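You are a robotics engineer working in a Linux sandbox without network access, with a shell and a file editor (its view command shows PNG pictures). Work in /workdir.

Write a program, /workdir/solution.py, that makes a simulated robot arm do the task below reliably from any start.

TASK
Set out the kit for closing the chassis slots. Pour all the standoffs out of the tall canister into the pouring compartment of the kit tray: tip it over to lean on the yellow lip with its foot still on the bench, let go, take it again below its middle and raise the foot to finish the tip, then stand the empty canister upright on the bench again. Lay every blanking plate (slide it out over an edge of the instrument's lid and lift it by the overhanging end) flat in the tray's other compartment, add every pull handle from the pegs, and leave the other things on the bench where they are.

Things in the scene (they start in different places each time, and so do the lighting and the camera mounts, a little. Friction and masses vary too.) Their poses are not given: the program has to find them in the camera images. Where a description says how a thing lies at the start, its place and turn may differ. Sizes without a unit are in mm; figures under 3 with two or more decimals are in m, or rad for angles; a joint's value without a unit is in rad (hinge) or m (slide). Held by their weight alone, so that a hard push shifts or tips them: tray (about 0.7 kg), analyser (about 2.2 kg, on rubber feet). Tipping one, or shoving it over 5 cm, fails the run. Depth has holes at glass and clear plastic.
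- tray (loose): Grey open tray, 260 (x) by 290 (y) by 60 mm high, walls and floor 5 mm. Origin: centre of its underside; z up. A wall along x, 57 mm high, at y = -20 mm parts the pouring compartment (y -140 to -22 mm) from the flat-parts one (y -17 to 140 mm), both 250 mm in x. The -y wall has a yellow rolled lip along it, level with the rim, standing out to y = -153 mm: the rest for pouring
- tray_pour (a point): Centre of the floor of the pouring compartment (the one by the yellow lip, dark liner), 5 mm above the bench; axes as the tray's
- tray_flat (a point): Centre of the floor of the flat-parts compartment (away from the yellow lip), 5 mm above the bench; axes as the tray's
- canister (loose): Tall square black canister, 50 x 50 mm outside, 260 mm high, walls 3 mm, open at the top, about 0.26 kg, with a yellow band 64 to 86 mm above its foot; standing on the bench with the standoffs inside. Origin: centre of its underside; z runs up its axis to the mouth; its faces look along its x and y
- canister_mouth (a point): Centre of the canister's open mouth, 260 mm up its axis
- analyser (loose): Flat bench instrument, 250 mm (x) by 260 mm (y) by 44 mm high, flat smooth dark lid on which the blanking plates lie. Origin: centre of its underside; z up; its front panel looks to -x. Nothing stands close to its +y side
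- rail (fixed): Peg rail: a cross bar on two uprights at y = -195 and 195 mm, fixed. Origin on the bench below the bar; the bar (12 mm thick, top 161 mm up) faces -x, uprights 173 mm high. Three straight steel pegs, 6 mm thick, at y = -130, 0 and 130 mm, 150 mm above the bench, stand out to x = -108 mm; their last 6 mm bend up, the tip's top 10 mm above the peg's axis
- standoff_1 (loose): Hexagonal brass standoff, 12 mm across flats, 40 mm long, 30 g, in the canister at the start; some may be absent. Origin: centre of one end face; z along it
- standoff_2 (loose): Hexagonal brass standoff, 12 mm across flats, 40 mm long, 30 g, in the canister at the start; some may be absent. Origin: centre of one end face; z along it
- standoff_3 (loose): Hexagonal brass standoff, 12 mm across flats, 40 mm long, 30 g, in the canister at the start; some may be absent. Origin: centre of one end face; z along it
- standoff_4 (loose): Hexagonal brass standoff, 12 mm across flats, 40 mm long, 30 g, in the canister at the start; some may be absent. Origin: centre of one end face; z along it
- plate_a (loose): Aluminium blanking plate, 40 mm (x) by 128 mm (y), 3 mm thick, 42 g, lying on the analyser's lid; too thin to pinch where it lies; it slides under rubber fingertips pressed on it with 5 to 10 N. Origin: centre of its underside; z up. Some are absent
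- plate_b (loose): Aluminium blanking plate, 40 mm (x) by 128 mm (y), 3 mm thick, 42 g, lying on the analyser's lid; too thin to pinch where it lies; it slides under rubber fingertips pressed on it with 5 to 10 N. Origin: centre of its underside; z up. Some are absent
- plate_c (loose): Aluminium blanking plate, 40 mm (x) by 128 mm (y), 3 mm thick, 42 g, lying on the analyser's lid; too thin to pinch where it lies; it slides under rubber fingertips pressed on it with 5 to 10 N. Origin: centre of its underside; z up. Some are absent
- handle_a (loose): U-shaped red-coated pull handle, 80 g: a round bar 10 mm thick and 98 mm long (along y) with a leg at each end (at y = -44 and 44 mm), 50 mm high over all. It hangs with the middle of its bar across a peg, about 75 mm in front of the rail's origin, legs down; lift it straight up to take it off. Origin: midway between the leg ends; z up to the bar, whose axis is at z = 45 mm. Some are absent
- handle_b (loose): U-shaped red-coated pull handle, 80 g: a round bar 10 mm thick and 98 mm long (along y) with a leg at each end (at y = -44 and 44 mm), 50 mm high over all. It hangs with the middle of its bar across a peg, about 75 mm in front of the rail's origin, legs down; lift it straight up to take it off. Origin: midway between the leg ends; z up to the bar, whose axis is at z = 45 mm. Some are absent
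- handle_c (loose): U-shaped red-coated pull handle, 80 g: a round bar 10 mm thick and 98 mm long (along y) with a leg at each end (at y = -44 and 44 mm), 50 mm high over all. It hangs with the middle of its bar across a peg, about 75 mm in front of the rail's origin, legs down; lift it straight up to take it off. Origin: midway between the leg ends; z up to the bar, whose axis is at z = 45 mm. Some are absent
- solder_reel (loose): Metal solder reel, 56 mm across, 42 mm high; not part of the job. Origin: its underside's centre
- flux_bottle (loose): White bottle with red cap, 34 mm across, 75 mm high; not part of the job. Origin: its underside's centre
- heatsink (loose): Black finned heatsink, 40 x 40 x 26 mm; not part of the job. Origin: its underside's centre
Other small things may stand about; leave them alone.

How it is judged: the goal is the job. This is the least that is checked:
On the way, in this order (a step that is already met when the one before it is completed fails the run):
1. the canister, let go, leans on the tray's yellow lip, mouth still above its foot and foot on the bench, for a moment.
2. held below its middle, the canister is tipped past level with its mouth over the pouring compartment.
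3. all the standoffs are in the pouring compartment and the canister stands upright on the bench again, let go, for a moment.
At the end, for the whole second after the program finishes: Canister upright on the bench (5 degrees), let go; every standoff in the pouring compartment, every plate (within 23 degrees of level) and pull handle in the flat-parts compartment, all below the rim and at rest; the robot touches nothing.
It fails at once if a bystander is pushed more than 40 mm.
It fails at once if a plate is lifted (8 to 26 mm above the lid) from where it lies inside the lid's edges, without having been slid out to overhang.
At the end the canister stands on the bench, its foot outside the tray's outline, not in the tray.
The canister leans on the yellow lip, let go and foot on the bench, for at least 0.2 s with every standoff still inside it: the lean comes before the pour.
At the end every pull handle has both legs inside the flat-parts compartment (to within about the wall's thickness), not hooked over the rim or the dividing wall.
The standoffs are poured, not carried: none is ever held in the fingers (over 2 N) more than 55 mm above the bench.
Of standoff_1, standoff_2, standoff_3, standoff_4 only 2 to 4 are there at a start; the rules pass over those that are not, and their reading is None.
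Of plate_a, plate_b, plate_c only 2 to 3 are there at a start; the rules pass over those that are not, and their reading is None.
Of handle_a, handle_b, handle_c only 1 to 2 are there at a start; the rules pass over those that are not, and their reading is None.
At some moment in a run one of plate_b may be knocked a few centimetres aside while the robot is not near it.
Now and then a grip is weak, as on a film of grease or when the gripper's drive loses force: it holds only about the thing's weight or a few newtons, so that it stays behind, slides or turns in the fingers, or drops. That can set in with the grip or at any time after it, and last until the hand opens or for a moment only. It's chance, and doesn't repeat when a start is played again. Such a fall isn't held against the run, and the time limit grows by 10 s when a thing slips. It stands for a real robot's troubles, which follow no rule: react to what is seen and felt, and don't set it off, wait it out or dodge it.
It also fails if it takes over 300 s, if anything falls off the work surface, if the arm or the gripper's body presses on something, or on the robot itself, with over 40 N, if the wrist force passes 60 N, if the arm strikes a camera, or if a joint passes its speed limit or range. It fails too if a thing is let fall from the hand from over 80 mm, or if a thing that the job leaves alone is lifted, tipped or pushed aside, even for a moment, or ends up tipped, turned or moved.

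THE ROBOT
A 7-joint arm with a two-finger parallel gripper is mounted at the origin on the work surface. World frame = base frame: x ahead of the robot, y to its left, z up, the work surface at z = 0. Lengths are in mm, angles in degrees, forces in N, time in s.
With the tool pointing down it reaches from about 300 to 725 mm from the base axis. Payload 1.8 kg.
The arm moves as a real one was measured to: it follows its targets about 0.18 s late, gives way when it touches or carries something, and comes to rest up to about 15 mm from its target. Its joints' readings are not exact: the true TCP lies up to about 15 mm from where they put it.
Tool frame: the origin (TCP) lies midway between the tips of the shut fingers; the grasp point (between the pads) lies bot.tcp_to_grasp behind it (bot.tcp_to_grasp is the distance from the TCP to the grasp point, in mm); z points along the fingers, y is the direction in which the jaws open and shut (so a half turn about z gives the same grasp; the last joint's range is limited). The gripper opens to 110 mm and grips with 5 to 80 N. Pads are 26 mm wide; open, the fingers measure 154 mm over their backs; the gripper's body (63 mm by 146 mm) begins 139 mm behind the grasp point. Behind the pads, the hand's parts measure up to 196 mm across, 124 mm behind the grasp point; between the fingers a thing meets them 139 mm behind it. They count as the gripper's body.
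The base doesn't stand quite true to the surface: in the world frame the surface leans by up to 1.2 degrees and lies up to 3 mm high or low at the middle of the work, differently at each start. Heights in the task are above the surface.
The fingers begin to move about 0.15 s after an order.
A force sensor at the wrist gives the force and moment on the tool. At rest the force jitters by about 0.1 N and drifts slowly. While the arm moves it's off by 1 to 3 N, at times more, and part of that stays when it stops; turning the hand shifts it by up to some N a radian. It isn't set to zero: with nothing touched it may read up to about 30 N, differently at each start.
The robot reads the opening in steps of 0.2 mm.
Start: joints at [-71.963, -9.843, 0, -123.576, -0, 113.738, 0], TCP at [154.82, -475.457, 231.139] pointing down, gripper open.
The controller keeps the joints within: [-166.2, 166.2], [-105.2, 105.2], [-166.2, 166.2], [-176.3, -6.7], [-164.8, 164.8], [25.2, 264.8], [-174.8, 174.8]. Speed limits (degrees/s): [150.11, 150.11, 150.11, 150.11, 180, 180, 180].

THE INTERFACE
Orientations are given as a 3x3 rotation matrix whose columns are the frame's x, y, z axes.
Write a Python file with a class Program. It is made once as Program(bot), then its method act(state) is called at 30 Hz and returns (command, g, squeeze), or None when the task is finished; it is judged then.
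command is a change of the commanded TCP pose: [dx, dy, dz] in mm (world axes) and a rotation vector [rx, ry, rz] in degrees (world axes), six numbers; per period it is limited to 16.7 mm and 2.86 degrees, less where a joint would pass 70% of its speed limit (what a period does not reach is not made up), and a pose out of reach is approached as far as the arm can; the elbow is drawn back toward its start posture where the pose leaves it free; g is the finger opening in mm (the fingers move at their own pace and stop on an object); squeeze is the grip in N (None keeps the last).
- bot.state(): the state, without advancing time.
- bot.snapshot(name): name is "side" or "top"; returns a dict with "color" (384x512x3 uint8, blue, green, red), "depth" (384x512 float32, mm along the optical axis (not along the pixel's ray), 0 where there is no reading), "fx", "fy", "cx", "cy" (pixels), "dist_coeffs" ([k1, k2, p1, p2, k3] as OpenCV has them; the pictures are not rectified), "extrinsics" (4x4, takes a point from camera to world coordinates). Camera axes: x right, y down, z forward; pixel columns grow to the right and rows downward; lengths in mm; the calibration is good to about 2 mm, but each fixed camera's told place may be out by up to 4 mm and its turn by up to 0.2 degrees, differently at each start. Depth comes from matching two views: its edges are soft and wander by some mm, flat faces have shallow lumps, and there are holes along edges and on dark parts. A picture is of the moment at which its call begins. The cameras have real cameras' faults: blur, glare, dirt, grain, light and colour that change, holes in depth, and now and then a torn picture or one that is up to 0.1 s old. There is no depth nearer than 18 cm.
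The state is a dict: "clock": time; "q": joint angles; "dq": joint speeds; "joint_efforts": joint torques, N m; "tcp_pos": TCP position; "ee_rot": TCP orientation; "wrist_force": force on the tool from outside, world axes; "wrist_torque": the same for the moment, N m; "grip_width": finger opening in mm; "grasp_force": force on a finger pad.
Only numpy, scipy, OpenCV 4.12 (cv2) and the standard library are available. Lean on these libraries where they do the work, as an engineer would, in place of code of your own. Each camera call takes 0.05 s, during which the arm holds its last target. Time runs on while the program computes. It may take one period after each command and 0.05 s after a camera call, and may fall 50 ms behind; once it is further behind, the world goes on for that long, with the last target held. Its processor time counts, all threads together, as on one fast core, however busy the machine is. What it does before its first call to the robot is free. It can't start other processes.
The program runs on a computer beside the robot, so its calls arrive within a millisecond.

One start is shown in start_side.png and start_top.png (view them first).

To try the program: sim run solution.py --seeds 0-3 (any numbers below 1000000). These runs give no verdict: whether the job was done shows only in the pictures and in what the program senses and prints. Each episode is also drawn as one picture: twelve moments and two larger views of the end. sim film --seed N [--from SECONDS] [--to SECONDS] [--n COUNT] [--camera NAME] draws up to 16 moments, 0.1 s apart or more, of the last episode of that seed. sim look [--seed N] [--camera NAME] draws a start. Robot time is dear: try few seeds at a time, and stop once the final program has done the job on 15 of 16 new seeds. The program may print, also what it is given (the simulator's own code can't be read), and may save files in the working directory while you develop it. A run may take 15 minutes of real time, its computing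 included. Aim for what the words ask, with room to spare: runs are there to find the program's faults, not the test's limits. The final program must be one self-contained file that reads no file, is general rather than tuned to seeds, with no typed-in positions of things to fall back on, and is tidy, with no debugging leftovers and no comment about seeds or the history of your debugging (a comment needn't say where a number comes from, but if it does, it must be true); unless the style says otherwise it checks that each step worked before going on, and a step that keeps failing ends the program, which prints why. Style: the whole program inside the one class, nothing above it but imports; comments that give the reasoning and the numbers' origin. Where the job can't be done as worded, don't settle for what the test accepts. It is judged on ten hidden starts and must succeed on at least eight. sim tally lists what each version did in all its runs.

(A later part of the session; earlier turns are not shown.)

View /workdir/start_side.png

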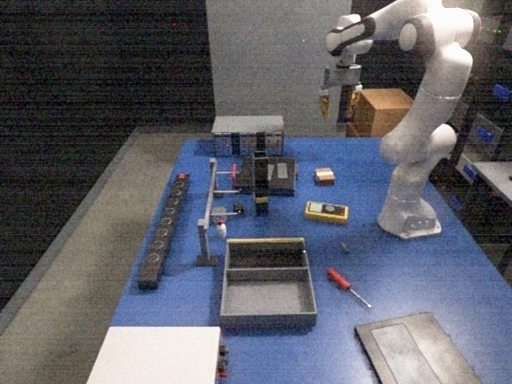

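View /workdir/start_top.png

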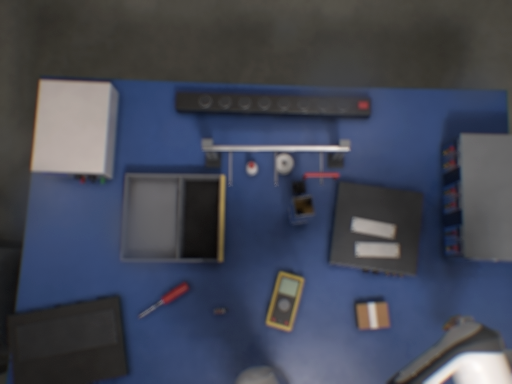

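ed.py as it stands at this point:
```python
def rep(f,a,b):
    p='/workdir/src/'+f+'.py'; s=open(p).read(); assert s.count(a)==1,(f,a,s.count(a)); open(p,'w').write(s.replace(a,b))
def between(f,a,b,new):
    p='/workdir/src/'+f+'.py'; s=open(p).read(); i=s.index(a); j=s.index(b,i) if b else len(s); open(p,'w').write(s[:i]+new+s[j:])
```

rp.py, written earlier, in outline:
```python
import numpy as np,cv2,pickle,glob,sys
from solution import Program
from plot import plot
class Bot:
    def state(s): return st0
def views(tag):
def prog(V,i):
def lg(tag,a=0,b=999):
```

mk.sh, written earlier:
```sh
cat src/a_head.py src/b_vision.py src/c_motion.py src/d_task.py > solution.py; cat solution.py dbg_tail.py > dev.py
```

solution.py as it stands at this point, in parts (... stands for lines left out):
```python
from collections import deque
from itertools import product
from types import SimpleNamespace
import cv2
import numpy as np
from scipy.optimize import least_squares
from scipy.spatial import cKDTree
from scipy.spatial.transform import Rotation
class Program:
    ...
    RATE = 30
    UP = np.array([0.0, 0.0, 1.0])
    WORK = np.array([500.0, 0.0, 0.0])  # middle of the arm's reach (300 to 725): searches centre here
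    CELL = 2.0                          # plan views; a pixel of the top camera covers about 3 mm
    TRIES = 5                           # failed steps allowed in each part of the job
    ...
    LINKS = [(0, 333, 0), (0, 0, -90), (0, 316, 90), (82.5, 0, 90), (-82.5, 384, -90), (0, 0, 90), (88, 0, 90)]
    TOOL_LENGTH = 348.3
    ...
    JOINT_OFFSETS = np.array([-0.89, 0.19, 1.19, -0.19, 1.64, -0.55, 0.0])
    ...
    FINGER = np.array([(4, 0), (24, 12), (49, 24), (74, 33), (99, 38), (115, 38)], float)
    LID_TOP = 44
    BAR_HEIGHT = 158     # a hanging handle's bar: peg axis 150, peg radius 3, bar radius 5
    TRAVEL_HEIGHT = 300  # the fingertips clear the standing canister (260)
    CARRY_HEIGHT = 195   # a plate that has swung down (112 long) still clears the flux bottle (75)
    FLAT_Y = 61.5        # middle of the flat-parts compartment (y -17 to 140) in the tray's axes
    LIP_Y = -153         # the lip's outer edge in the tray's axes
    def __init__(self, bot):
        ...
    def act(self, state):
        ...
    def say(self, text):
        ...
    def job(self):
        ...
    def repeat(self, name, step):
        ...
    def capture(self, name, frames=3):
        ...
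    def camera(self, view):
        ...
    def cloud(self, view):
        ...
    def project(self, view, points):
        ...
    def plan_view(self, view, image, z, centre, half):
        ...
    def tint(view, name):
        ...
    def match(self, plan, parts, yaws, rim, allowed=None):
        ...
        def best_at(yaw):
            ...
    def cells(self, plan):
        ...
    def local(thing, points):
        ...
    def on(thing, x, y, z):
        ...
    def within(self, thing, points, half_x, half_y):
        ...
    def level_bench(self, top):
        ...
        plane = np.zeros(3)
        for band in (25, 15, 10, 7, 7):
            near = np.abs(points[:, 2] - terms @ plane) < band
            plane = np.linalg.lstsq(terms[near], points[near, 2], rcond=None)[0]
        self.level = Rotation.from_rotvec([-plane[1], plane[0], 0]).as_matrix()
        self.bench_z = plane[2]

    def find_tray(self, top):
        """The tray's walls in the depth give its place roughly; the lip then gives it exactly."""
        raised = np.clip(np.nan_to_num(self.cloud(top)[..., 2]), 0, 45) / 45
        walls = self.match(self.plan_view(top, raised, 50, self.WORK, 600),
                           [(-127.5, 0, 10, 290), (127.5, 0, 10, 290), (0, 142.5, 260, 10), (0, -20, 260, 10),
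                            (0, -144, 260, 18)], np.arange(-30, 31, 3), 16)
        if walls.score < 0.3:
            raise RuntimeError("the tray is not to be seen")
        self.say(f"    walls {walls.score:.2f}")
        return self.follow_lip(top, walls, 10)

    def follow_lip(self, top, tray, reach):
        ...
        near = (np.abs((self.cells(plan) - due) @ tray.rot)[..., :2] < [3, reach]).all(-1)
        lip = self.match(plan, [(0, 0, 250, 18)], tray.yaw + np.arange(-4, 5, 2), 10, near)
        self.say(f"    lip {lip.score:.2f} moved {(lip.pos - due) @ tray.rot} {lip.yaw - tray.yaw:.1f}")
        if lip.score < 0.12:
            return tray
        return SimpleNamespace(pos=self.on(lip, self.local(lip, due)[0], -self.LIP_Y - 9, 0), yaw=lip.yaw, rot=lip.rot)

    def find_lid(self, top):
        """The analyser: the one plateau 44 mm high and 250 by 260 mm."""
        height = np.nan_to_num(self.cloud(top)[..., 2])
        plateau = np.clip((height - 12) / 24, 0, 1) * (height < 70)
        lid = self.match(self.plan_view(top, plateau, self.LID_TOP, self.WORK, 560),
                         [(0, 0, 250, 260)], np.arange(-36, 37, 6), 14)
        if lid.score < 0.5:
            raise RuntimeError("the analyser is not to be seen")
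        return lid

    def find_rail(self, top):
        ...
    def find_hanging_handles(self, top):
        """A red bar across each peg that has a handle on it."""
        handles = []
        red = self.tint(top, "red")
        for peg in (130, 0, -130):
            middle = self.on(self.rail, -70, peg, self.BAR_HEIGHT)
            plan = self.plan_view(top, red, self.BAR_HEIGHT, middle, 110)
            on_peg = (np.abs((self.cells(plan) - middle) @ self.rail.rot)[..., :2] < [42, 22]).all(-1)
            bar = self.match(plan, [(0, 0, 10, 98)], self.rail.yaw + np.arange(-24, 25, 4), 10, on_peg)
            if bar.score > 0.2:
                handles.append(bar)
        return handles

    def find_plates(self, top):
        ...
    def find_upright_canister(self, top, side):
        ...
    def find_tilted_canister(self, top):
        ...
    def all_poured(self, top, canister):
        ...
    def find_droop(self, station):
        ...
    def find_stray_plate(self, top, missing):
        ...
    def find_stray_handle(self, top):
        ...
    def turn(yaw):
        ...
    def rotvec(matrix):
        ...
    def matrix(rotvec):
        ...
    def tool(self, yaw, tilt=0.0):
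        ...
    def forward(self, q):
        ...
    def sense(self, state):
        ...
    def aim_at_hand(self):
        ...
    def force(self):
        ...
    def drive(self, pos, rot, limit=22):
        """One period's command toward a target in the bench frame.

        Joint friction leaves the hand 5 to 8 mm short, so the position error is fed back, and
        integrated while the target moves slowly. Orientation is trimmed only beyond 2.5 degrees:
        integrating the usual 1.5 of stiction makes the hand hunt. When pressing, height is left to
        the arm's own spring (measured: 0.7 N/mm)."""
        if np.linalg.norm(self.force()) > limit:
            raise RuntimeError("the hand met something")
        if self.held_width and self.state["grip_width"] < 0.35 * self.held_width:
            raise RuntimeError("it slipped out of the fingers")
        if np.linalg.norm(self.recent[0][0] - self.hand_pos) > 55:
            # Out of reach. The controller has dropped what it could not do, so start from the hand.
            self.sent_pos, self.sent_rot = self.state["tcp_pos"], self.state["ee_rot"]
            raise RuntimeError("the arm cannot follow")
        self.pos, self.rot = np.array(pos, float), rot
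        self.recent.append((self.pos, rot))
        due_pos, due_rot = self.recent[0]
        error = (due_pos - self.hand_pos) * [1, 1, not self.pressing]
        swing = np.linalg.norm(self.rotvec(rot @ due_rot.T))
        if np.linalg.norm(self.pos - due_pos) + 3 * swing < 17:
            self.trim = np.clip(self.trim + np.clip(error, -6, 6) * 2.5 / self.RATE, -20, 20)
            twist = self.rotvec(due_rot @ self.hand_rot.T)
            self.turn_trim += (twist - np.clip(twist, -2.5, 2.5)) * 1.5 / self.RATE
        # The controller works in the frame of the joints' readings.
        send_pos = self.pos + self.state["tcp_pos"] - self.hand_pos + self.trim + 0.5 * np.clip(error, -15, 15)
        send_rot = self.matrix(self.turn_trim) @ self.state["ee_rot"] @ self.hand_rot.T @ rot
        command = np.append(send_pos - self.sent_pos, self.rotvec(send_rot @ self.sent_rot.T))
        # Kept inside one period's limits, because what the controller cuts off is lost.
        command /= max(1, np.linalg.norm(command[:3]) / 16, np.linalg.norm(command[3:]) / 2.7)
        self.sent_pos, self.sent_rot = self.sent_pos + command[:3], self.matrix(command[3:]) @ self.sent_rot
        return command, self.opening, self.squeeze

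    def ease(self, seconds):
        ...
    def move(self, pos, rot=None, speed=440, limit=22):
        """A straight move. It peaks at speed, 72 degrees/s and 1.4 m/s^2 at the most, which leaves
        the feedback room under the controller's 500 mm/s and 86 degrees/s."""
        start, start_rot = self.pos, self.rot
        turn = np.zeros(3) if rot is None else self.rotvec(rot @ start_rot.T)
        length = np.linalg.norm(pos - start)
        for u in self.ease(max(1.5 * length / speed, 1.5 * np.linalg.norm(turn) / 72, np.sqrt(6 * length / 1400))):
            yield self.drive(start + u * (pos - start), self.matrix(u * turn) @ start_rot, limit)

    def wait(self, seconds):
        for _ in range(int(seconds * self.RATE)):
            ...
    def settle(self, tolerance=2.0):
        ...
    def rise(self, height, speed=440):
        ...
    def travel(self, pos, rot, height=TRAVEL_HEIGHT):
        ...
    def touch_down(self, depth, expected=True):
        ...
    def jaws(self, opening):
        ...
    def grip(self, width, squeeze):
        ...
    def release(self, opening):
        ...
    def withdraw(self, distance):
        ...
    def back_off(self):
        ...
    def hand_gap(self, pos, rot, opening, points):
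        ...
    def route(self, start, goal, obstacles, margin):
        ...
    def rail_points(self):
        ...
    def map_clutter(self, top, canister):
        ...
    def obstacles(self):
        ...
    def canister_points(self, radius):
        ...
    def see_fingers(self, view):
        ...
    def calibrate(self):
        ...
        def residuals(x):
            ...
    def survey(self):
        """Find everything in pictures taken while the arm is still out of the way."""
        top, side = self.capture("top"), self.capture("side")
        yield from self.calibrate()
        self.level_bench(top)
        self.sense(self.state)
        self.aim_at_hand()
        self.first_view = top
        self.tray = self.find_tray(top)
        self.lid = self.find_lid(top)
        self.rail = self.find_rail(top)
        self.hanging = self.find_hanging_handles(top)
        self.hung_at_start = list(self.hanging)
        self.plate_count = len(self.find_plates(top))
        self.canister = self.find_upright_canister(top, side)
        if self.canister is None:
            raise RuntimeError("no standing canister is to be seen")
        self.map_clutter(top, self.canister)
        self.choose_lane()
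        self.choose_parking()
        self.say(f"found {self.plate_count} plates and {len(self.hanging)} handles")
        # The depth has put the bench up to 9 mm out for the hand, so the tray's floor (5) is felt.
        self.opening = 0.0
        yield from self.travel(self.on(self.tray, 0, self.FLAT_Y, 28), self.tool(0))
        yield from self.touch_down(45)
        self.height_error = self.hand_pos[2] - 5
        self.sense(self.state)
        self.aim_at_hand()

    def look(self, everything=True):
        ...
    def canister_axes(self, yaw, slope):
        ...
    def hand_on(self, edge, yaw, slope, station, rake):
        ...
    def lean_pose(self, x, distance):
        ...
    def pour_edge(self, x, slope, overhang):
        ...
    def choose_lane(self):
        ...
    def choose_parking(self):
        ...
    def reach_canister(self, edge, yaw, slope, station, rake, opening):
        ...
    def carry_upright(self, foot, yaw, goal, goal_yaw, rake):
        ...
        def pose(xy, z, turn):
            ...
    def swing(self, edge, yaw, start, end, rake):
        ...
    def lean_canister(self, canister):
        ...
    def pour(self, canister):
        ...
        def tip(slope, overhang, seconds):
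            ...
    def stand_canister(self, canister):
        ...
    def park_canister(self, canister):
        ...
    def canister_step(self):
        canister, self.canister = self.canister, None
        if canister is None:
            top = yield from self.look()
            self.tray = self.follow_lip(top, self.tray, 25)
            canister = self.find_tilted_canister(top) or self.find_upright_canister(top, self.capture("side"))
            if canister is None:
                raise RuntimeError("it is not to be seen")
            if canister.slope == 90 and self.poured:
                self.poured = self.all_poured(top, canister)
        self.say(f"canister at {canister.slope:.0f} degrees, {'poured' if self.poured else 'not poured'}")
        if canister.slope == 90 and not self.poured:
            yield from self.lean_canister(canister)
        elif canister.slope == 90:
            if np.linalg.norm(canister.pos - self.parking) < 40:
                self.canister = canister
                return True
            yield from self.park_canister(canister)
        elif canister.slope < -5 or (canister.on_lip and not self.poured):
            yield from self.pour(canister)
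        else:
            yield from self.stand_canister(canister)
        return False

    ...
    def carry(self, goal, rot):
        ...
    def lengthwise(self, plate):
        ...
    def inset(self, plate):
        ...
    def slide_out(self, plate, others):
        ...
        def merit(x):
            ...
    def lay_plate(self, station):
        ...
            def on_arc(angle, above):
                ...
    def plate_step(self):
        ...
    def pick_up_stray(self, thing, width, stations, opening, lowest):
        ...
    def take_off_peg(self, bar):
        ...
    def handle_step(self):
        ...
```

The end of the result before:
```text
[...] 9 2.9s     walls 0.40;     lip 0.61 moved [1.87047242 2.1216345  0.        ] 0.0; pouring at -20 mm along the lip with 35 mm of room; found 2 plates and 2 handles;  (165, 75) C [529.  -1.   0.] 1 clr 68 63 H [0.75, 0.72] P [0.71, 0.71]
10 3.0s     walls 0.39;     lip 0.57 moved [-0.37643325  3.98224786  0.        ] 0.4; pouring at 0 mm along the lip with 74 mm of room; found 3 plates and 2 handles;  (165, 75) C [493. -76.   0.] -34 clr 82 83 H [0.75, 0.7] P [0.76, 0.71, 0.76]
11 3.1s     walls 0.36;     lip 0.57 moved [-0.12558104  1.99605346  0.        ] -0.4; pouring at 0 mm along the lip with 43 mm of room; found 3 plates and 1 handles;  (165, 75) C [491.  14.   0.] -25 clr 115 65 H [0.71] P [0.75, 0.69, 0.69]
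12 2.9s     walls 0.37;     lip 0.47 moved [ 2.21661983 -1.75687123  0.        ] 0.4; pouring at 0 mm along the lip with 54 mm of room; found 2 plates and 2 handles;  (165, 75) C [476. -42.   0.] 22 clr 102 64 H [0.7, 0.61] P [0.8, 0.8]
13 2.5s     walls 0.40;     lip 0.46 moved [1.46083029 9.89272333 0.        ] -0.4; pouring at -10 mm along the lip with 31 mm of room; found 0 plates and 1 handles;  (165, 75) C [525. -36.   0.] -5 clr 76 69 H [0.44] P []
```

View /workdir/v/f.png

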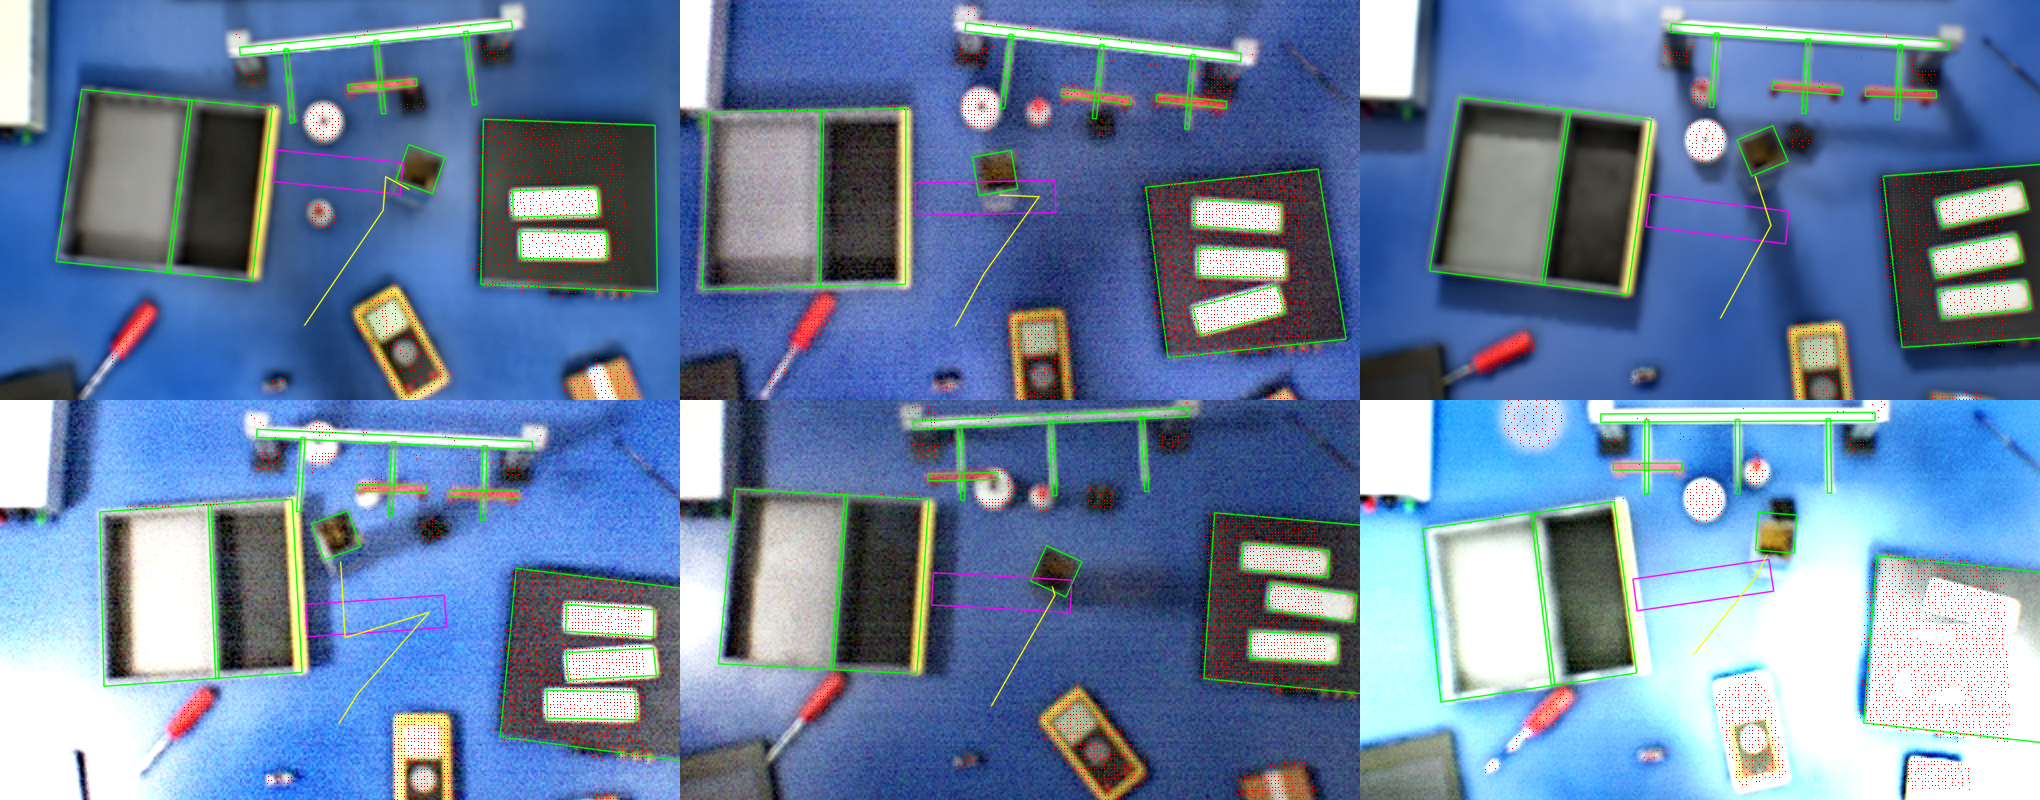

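```bash
cd /workdir; python3 - <<'E'
from ed import *
between('b_vision',"    def find_tray","    def find_lid",'''    def find_tray(self, top, centre, reach):
        """The tray, within reach of centre. Its walls in the depth place it to about 4 mm, and the
        yellow lip sharpens that; colour alone could be misled by other yellow things or by glare."""
        raised = np.clip(np.nan_to_num(self.cloud(top)[..., 2]), 0, 45) / 45
        plan = self.plan_view(top, raised, 50, centre, reach + 190)
        walls = self.match(plan, [(-127.5, 0, 10, 290), (127.5, 0, 10, 290), (0, 142.5, 260, 10), (0, -20, 260, 10),
                                  (0, -144, 260, 18)], np.arange(-30, 31, 3), 16,
                           (np.abs(self.cells(plan) - centre)[..., :2] < reach).all(-1))
        if walls.score < 0.2:
            raise RuntimeError("the tray is not to be seen")
        due = self.on(walls, 0, self.LIP_Y + 9, 60)
        plan = self.plan_view(top, self.tint(top, "yellow"), 60, due, 170)
        near = (np.abs((self.cells(plan) - due) @ walls.rot)[..., :2] < [2, 4.5]).all(-1)
        lip = self.match(plan, [(0, 0, 250, 18)], walls.yaw + np.array([-1, 0, 1]), 10, near)
        if lip.score < 0.12:
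            lip.pos, lip.yaw, lip.rot = due, walls.yaw, walls.rot
        return SimpleNamespace(pos=self.on(lip, 0, -self.LIP_Y - 9, 0), yaw=lip.yaw, rot=lip.rot)

''')
rep('c_motion',"self.find_tray(top)","self.find_tray(top, self.WORK, 420)")
rep('d_task',"self.follow_lip(top, self.tray, 25)","self.find_tray(top, self.tray.pos, 40)")
E
sh mk.sh; python3 -c "
from rp import *
for t,I in(('r61021',(8,)),('r14198',(8,10,12,14)),('r77722',(8,10,12)),('r44984',(8,10,12))):
  V=views(t); p=prog(V,8); T=p.find_tray(V[0][1],p.WORK,420); print(T.pos.round(),round(T.yaw,1),end=': ')
  for i in I: T2=p.find_tray(V[i][1],T.pos,40); print((T2.pos-T.pos).round(),round(T2.yaw-T.yaw,1),end=' ')
  m=p.match; sc=[]; p.match=lambda *a:(sc.append(m(*a)) or sc[-1])
  for i in (0,8,len(V)-1):
     if V[i][1].name=='top': p.find_hanging_handles(V[i][1])
  print([round(s.score,2) for s in sc])
"
cat > injA.py <<'E'

Dev = Program
class Program(Dev):
    t=None; n=0
    def canister_step(s):
        return True
        yield
    def grip(s,w,q):
        yield from super().grip(w,q); s.n+=1; s.t=s.state['clock']
    def act(s,st):
        r=super().act(st)
        if r is None or s.t is None: return r
        dt=st['clock']-s.t; c,g,q=r
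        if s.n==1 and .3<dt<2.0: g=39.7
        if s.n==2 and s.held_width==40 and s.hand_pos[1]>-60 and not hasattr(s,'d1'): s.d1=st['clock']
        if hasattr(s,'d1') and st['clock']-s.d1<.35: g=46
        if s.held_width==10 and s.hand_pos[2]>190 and s.hand_pos[0]<540 and not hasattr(s,'d2'): s.d2=st['clock']
        if hasattr(s,'d2') and st['clock']-s.d2<.35: g=16
        return c,g,q
E
cat > injB.py <<'E'

Dev = Program
class Program(Dev):
    t=None; n=0
    def plate_step(s):
        return True
        yield
    handle_step=plate_step
    def grip(s,w,q):
        yield from super().grip(w,q); s.n+=1; s.t=s.state['clock']
    def act(s,st):
        r=super().act(st)
        if r is None or s.t is None: return r
        dt=st['clock']-s.t; c,g,q=r
        if s.n==1 and 1.3<dt<3.5 and s.held_width: g=50.1
        if s.n==3 and 5.0<dt<6.0 and s.held_width: g=50.1
        return c,g,q
E
cat dev.py injA.py > devA.py; cat dev.py injB.py > devB.py; (sim run devA.py --seeds 9 > oA.txt &  sim run devB.py --seeds 6 > oB.txt; wait); cut -c1-200 oA.txt oB.txt
```

```text
[489. 348.   0.] 2.2: [3. 0. 0.] -0.2 [0.13, 0.73, 0.75, 0.15, 0.74, 0.77]
[481. 296.   0.] -5.6: [0. 2. 0.] 0.2 [2. 4. 0.] 0.2 [-2.  4.  0.] 0.8 [2. 2. 0.] 0.2 [0.13, 0.68, 0.74, 0.12, 0.71, 0.73, 0.13, 0.0, 0.01]
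[526. 298.   0.] -7.0: [ 2. -0.  0.] -0.4 [ 2. -0.  0.] -0.4 [1. 2. 0.] 0.2 [0.01, 0.71, 0.0, 0.02, 0.6, 0.0]
[440. 304.   0.] 4.6: [-2.  0.  0.] 0.2 [-2.  0.  0.] 0.2 [0. 0. 0.] 0.2 [0.32, 0.06, 0.0, 0.32, 0.06, 0.0, 0.0, 0.06, 0.0]
seed 9: ran (4.67 s)
  peaks (forces smoothed over 0.04 s; joint_speed as a share of its limit): {'wrist_N': 7.34, 'joint_speed': 0.53}
  printed:
    TAG runs/r77343
       3.4 s  giving up: the arm cannot follow   [wall 13, cam 9]
seed 9 drawn, picture: /workdir/pics/film_30_9.png
1 run
seed 6: ran (4.67 s)
  peaks (forces smoothed over 0.04 s; joint_speed as a share of its limit): {'wrist_N': 7.38, 'joint_speed': 0.53}
  printed:
    TAG runs/r61021
       3.4 s  giving up: the arm cannot follow   [wall 7, cam 3]
seed 6 drawn, picture: /workdir/pics/film_31_6.png
1 run
```

```bash
cd /workdir; python3 - <<'E'
from ed import *
rep('c_motion','''        length = np.linalg.norm(pos - start)
        for u in self.ease(max(1.5 * length / speed, 1.5 * np.linalg.norm(turn) / 72, np.sqrt(6 * length / 1400))):
''','''        length = np.linalg.norm(pos - start)
        wrist = np.linalg.norm(pos - start - self.TOOL_LENGTH * (self.matrix(turn) @ start_rot - start_rot)[:, 2])
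        seconds = max(1.5 * length / speed, 1.5 * wrist / 440, 1.5 * np.linalg.norm(turn) / 72,
                      np.sqrt(6 * max(length, wrist) / 1400))
        for u in self.ease(seconds):
''')
rep('c_motion','''A straight move. It peaks at speed, 72 degrees/s and 1.4 m/s^2 at the most, which leaves
        the feedback room under the controller's 500 mm/s and 86 degrees/s.''','''A straight move. At the fingertips and at the wrist it peaks at 440 mm/s, 72 degrees/s and
        1.4 m/s^2 at the most, which leaves the feedback room under the controller's limits.''')
rep('c_motion',"self.hand_pos) > 55:","self.hand_pos) > 70:")
rep('b_vision',"            if bar.score > 0.2:\n","            # Red along most of its length, which the flux bottle's cap is not.\n            if np.median(plan[0][self.within(bar, self.cells(plan), 3, 45)]) > 0.12:\n")
E
sh mk.sh; python3 -c "
from rp import *
for t,I in(('r14198',(8,10,12,14)),('r77722',(8,10,12)),('r44984',(8,10,12)),('r41672',())):
  V=views(t); p=prog(V,8); L=np.array(pickle.load(open(f'runs/{t}/log.pk','rb'))); e=np.linalg.norm(L[:,15:18],axis=1); print('max err',e[L[:,0]<7].max(),e[L[:,0]>7].max(),[len(p.find_hanging_handles(v[1])) for v in V[8:] if v[1].name=='top'])
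"; python3 tv.py | grep -o "H \[.*\] P" | tr '\n' ' '
cat dev.py injA.py > devA.py; cat dev.py injB.py > devB.py; (sim run devA.py --seeds 9 > oA.txt &  sim run devB.py --seeds 6 > oB.txt; wait); cut -c1-200 oA.txt oB.txt
```

```text
max err 57.516410301442455 63.286274652032375 [2, 2, 2, 2, 2, 2, 2, 2, 2, 2, 2, 2, 2, 2, 2, 2, 1, 0, 0]
max err 57.51965369289432 146.85735676398124 [1, 1, 1, 1, 1, 1, 1]
max err 57.51387670521202 31.566005375173393 [1, 1, 1, 1, 1, 1, 1, 1, 1, 1, 1, 1, 1, 1, 1, 0, 0]
max err 32.24312340061372 25.04171044385237 [2, 2, 2, 2, 2, 2, 2, 2, 2, 1, 0]
H [0.64] P H [0.7, 0.69] P H [0.69] P H [0.63, 0.57] P H [0.7] P H [0.32] P H [0.73, 0.75] P H [0.68, 0.75] P H [0.66, 0.76] P H [0.75, 0.72] P H [0.75, 0.7] P H [0.71] P H [0.7, 0.61] P H [0.44] P seed 9: ran (184.01 s, 4.39 s of it while the program computed)
  peaks (forces smoothed over 0.04 s; joint_speed as a share of its limit): {'wrist_N': 10.97, 'joint_speed': 0.39}
  printed:
    TAG runs/r77343
       7.4 s  hand-eye fit from 4 views; top camera moved [-4.8 -3.5  2.2]   [wall 26, cam 12]
       7.4 s      handles (pos=[636.  -15.8 158. ] yaw=-0.2 score=0.64) (pos=[ 630.  -143.7  158. ] yaw=-0.2 score=0.73)
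       7.4 s      plates (pos=[ 466. -344.   47.] yaw=-2.4 score=0.82) (pos=[ 402. -344.   47.] yaw=4.4 score=0.82) (pos=[ 340. -314.   47.] yaw=0.4 score=0.83)
       7.4 s      upright (pos=[553.9  60.8   0. ] yaw=23.9 slope=90.0)
       7.4 s  pouring at -60 mm along the lip with 39 mm of room   [wall 31, cam 12]
       7.4 s      tray [499. 266.   0.] 5 lid [ 404. -324.   44.] -6 park [310.  60.   0.] lane (-60, 165, 75)
       7.4 s  found 3 plates and 2 handles   [wall 31, cam 12]
      12.6 s      touch z -1.5
      13.7 s      plates (pos=[ 466. -344.   47.] yaw=-2.4 score=0.8) (pos=[ 402. -344.   47.] yaw=4.4 score=0.82) (pos=[ 340. -314.   47.] yaw=-0.0 score=0.81)
      18.6 s      touch z 48.7
      23.4 s      plates (pos=[ 466. -344.   47.] yaw=-1.6 score=0.76) (pos=[ 346. -202.   47.] yaw=3.6 score=0.81)
      28.5 s      grip 33.8 force 18 z 34
      30.8 s  plates: it slipped out of the fingers; trying again   [wall 90, cam 18]
      33.7 s      plates (pos=[ 354. -200.   47.] yaw=-0.0 score=0.83) (pos=[ 402. -344.   47.] yaw=4.4 score=0.82) (pos=[ 466. -344.   47.] yaw=-2.4 score=0.82)
      39.4 s      grip 33.8 force 18 z 34
      41.8 s  plates: it slipped out of the fingers; trying again   [wall 110, cam 20]
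      44.7 s      plates (pos=[ 466. -344.   47.] yaw=-2.4 score=0.81) (pos=[ 402. -344.   47.] yaw=4.4 score=0.81)
      49.8 s      touch z 47.5
      55.0 s      plates (pos=[ 358. -250.   47.] yaw=19.6 score=0.84) (pos=[ 466. -344.   47.] yaw=-2.4 score=0.79)
      60.1 s  plates: the fingers closed to 0 mm, not 40; trying again   [wall 140, cam 23]
      64.3 s      plates (pos=[ 358. -250.   47.] yaw=20.0 score=0.83) (pos=[ 466. -344.   47.] yaw=-2.8 score=0.81)
      69.1 s      touch z 48.8
      73.0 s      plates (pos=[ 346. -204.   47.] yaw=23.6 score=0.82) (pos=[ 466. -344.   47.] yaw=-2.0 score=0.78)
      78.3 s      grip 33.8 force 18 z 35
      83.1 s      droop {0: 60.0, 10: 38.0, 20: 19.0, 30: 8.0, 40: 8.0, 50: 4.0, 60: -1.0, 70: -19.0, 80: -26.0, 90: -23.0, 100: -22.0}
      86.1 s      touch z 4.0
      87.4 s  plate 1 laid   [wall 185, cam 28]
      88.4 s      plates (pos=[ 466. -344.   47.] yaw=-2.4 score=0.79)
      93.4 s      touch z 47.3
      98.6 s      plates (pos=[ 474. -216.   47.] yaw=1.6 score=0.81)
     103.5 s  the grip feels weak (7 of 18 N); taking it again   [wall 213, cam 32]
     104.9 s      grip 33.8 force 18 z 35
     108.7 s      droop {0: 54.0, 10: 51.0, 20: 23.0, 30: 14.0, 40: 11.0, 50: 9.0, 60: 6.0, 70: -11.0, 80: -14.0, 90: -20.0, 100: -20.0}
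     112.8 s      touch z 4.3
     114.2 s  plate 2 laid   [wall 233, cam 33]
     115.1 s      plates 
     116.6 s      plates 
     116.6 s      strayplate (pos=[424.  26.  20.] yaw=-9.0 score=0.62 height=2.4)
     116.6 s  picking up what was dropped   [wall 240, cam 36]
     123.4 s      touch z 1.0
     124.2 s      grip 34.5 force 18 z 1
     127.6 s      droop {-100: -3.0, -90: -1.0, -80: -1.0, -70: -2.0, -60: -2.0, -50: -1.0, -40: 2.0, -30: 8.0, -20: 15.0, -10: 22.0, 0: 28.0, 10: 24.0, 20: 25.0, 30: 10.0, 40: -3.0, 50: -5.0, 60: -5.
     131.7 s      touch z 4.9
     133.9 s      plates 
     135.4 s      plates 
     135.4 s      strayplate None
     135.4 s      handles (pos=[638.  -15.8 158. ] yaw=-0.2 score=0.64) (pos=[ 630.  -143.7  158. ] yaw=-0.2 score=0.74)
     141.8 s      grip 6.1 force 18 z 143
     144.2 s  handles: it slipped out of the fingers; trying again   [wall 289, cam 43]
     147.3 s      handles (pos=[ 630.  -143.7  158. ] yaw=-0.2 score=0.74)
     153.8 s      grip 6.1 force 18 z 143
     160.2 s      touch z 37.1
     161.5 s  handle 1 laid   [wall 329, cam 44]
     162.4 s      handles 
     164.0 s      handles 
     164.0 s      strayhandle (pos=[410.1  29.7   8. ] yaw=0.0 score=0.64)
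     164.0 s  picking up what was dropped   [wall 342, cam 50]
     170.7 s      touch z 1.0
     171.5 s      grip 6.4 force 18 z 1
     178.8 s      touch z 7.7
     180.0 s  handle 2 laid   [wall 389, cam 50]
     180.9 s      handles 
     182.4 s      handles 
     182.4 s      strayhandle None
     182.4 s  finished   [wall 400, cam 55]
seed 9 drawn, picture: /workdir/pics/film_32_9.png
1 run
seed 6: ran (86.38 s, 2.68 s of it while the program computed)
  peaks (forces smoothed over 0.04 s; joint_speed as a share of its limit): {'wrist_N': 22.91, 'joint_speed': 0.39}
  printed:
    TAG runs/r61021
       7.4 s  hand-eye fit from 4 views; top camera moved [-2.  -2.7  1.5]   [wall 26, cam 12]
       7.4 s      handles (pos=[630.3 -71.4 158. ] yaw=-6.2 score=0.73) (pos=[ 626.1 -202.8  158. ] yaw=-4.6 score=0.75)
       7.4 s      plates (pos=[ 478. -290.   47.] yaw=-2.4 score=0.74) (pos=[ 408. -294.   47.] yaw=-0.0 score=0.74) (pos=[ 340. -288.   47.] yaw=15.2 score=0.75)
       7.4 s      upright (pos=[511.9  69.3   0. ] yaw=0.8 slope=90.0)
       7.4 s  pouring at -70 mm along the lip with 21 mm of room   [wall 32, cam 12]
       7.4 s      tray [489. 348.   0.] 2 lid [ 410. -300.   44.] 7 park [310. 120.   0.] lane (-70, 150, 75)
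       7.4 s  found 3 plates and 2 handles   [wall 32, cam 12]
      12.3 s      touch z 11.1
      12.3 s  canister at 90 degrees, not poured   [wall 41, cam 12]
      18.0 s      grip 49.3 force 20 z 207
      20.9 s  canister: its weight has left the hand; trying again   [wall 62, cam 12]
      25.0 s      tilted None
      25.0 s      upright (pos=[535.9  26.    0. ] yaw=1.2 slope=90.0)
      25.0 s  canister at 90 degrees, not poured   [wall 75, cam 17]
      30.5 s  the grip feels weak (14 of 20 N); taking it again   [wall 88, cam 17]
      31.9 s      grip 49.0 force 20 z 209
      34.4 s      min weight 0.64 lift 14
      36.0 s      touch z 208.6
      42.9 s      tilted (edge=[440.2  39.4   0. ] yaw=3.3 slope=21.3 on_lip=1.0)
      42.9 s  canister at 21 degrees, not poured   [wall 119, cam 19]
      48.5 s      grip 47.7 force 60 z 32
      59.7 s  canister: the hand met something; trying again   [wall 166, cam 19]
      64.1 s      tilted (edge=[438.5  40.    0. ] yaw=1.8 slope=20.3 on_lip=1.0)
      64.1 s  canister at 20 degrees, poured   [wall 178, cam 20]
      68.7 s      grip 49.0 force 20 z 88
      75.2 s      grip 49.0 force 20 z 199
      78.2 s      min weight 2.15 lift 14
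      80.5 s      touch z 198.5
      84.4 s      tilted None
      84.4 s      upright (pos=[308.3 119.9   0. ] yaw=5.3 slope=90.0)
      84.4 s      brass 5844.0 inside 0.03
      84.4 s  canister at 90 degrees, poured   [wall 234, cam 25]
      84.4 s  finished   [wall 234, cam 25]
seed 6 drawn, picture: /workdir/pics/film_33_6.png
1 run
```

```bash
cd /workdir; python3 -c "
from rp import *
for t in('r14198','r77722','r77343','r61021'):
  L=np.array(pickle.load(open(f'runs/{t}/log.pk','rb'))); e=np.linalg.norm(L[:,15:18],axis=1); e[L[:,0]<7]=0; i=e.argmax(); print(t,L[i,0],e[i].round(),L[i,1:7].round(),L[i,18:].round(), 'qrange',L[:,18:].min(0).round(),L[:,18:].max(0).round())
lg('r77343',48,56); a=cv2.imread('v/p.png'); lg('r61021',48,63); cv2.imwrite('v/p.png',np.vstack([a,cv2.imread('v/p.png')]))
V=views('r77343'); print([(i,round(v[0]),v[1].name) for i,v in enumerate(V)]); sheet('r77343',[9,10,11,len(V)-1]); a=cv2.imread('v/f.png'); sheet('r61021',[6,8,9,10]); cv2.imwrite('v/f.png',np.vstack([a,cv2.imread('v/f.png')]))
"; sim film --seed 6 --from 52 --to 62 --n 12
```

View /workdir/v/p.png

View /workdir/v/f.png

```text
r14198 184.7667 63.0 [436. 392. 267. 431. 385. 154.] [ 158.   11. -110. -134.  -13.  144.  156.] qrange [ -72.  -55. -122. -163.  -44.   66.   -0.] [165.  38.  46. -63.  34. 159. 174.]
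r77722 26.7083 147.0 [328. 400. 300. 431. 418. 424.] [ 50.   5.  -2. -79.  -9.  90. 129.] qrange [ -72.  -48.  -33. -162.  -42.   61.   -0.] [ 52.  49.  46. -45.  32. 138. 138.]
r77343 22.8833 31.0 [ 367. -371.  123.  354. -288.  120.] [ -34.  -12.   -5. -143.   -3.  134.   54.] qrange [ -72.  -47.  -40. -161.  -44.   66.   -0.] [ 53.  34.  41. -73.  25. 162. 158.]
r61021 12.8333 26.0 [487. 408. 146. 490. 410.  56.] [  34.   25.    7. -104.   -6.  129.  133.] qrange [ -72.  -46.  -35. -158.  -41.   66.   -0.] [ 58.  29.  41. -73.  32. 142. 148.]
[(0, 0, 'top'), (1, 0, 'side'), (2, 2, 'top'), (3, 2, 'side'), (4, 5, 'side'), (5, 7, 'top'), (6, 14, 'top'), (7, 23, 'top'), (8, 34, 'top'), (9, 45, 'top'), (10, 55, 'top'), (11, 64, 'top'), (12, 73, 'top'), (13, 83, 'top'), (14, 83, 'side'), (15, 88, 'top'), (16, 99, 'top'), (17, 109, 'top'), (18, 109, 'side'), (19, 115, 'top'), (20, 117, 'top'), (21, 128, 'top'), (22, 128, 'side'), (23, 134, 'top'), (24, 135, 'top'), (25, 135, 'top'), (26, 147, 'top'), (27, 162, 'top'), (28, 164, 'top'), (29, 181, 'top'), (30, 182, 'top')]
picture: /workdir/pics/part_2_6.png
```

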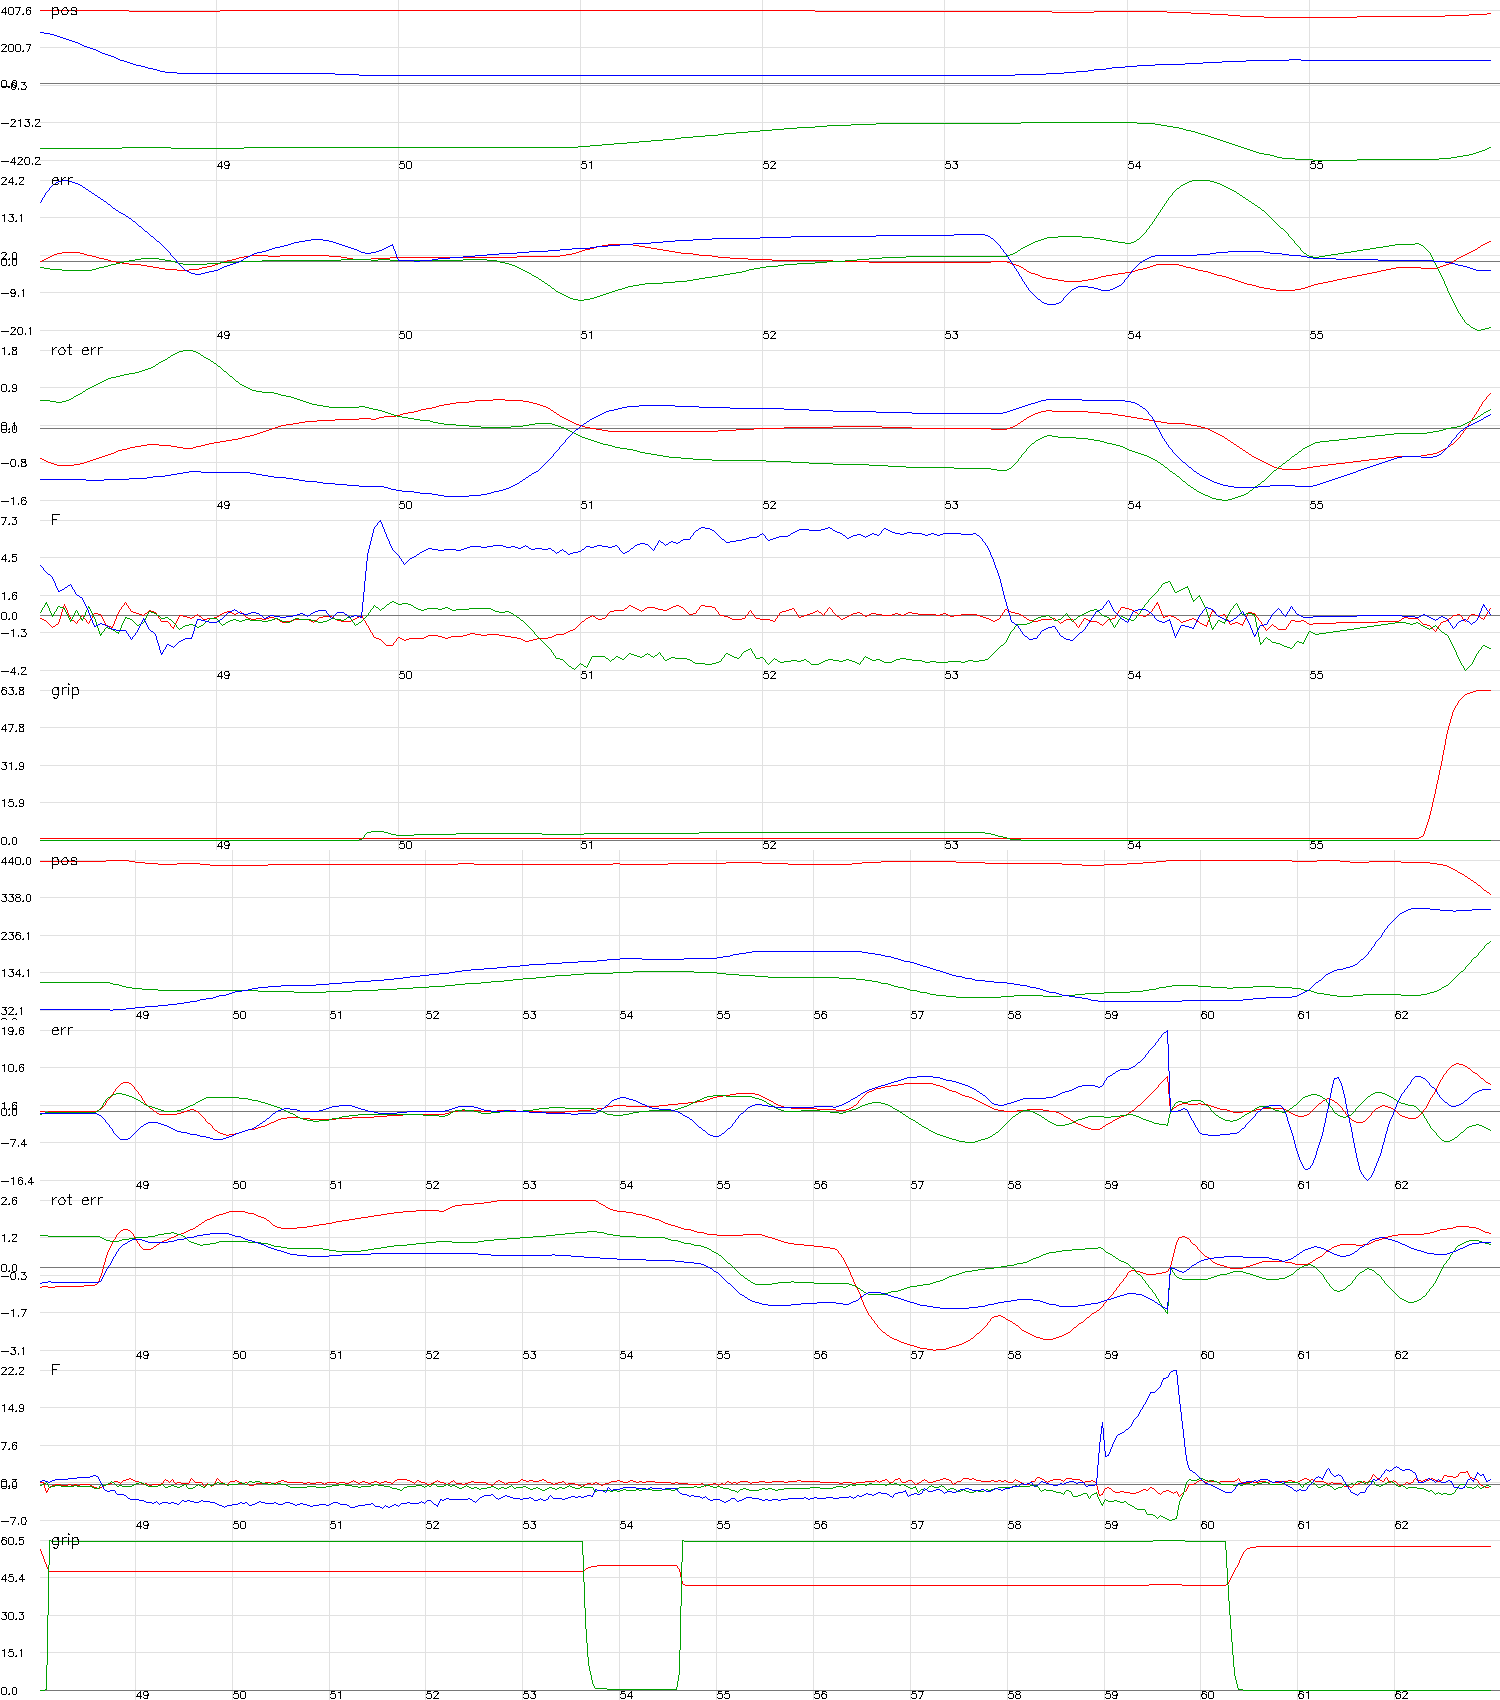

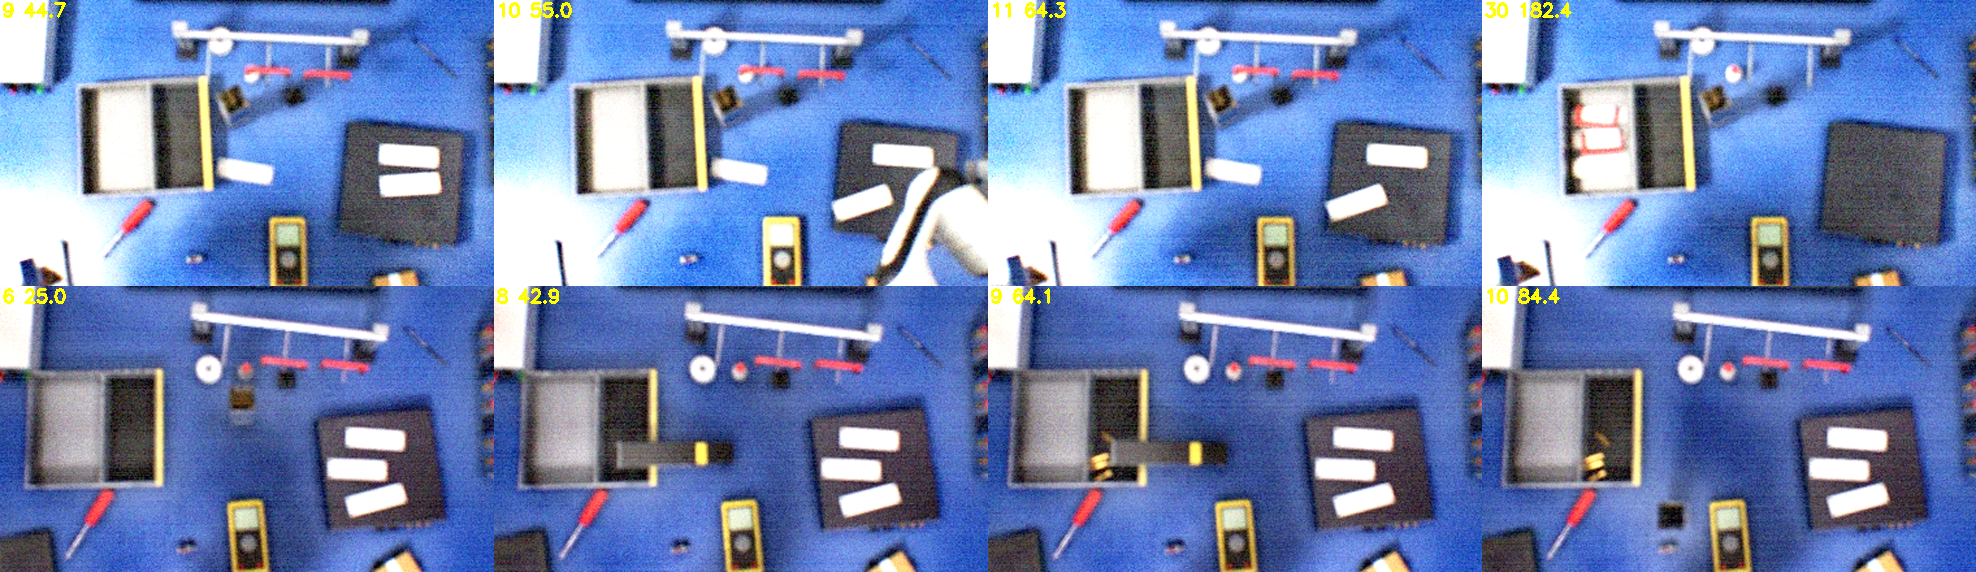

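```bash
cd /workdir; python3 -c "
from rp import *
L=np.array(pickle.load(open('runs/r14198/log.pk','rb'))); L=L[L[:,0]>140]
plot(L[:,0],[('pos',L[:,4:7]),('q1 q2 q3',L[:,18:21]),('q4..7',L[:,21:25])],'v/p.png',H=220)
V=views('r61021'); p=prog(V,6); top=V[0][1]; k=3
im=cv2.resize(top.colour,None,fx=k,fy=k).clip(0,255).astype(np.uint8)
for u in p.project(top,p.clutter*[1,1,0]): cv2.circle(im,tuple(((u+.5)*k).astype(int).tolist()),1,(0,255,0))
cv2.imwrite('v/p.png',np.vstack([cv2.imread('v/p.png'),im[400:950,:1500]]))
"
```

View /workdir/v/p.png

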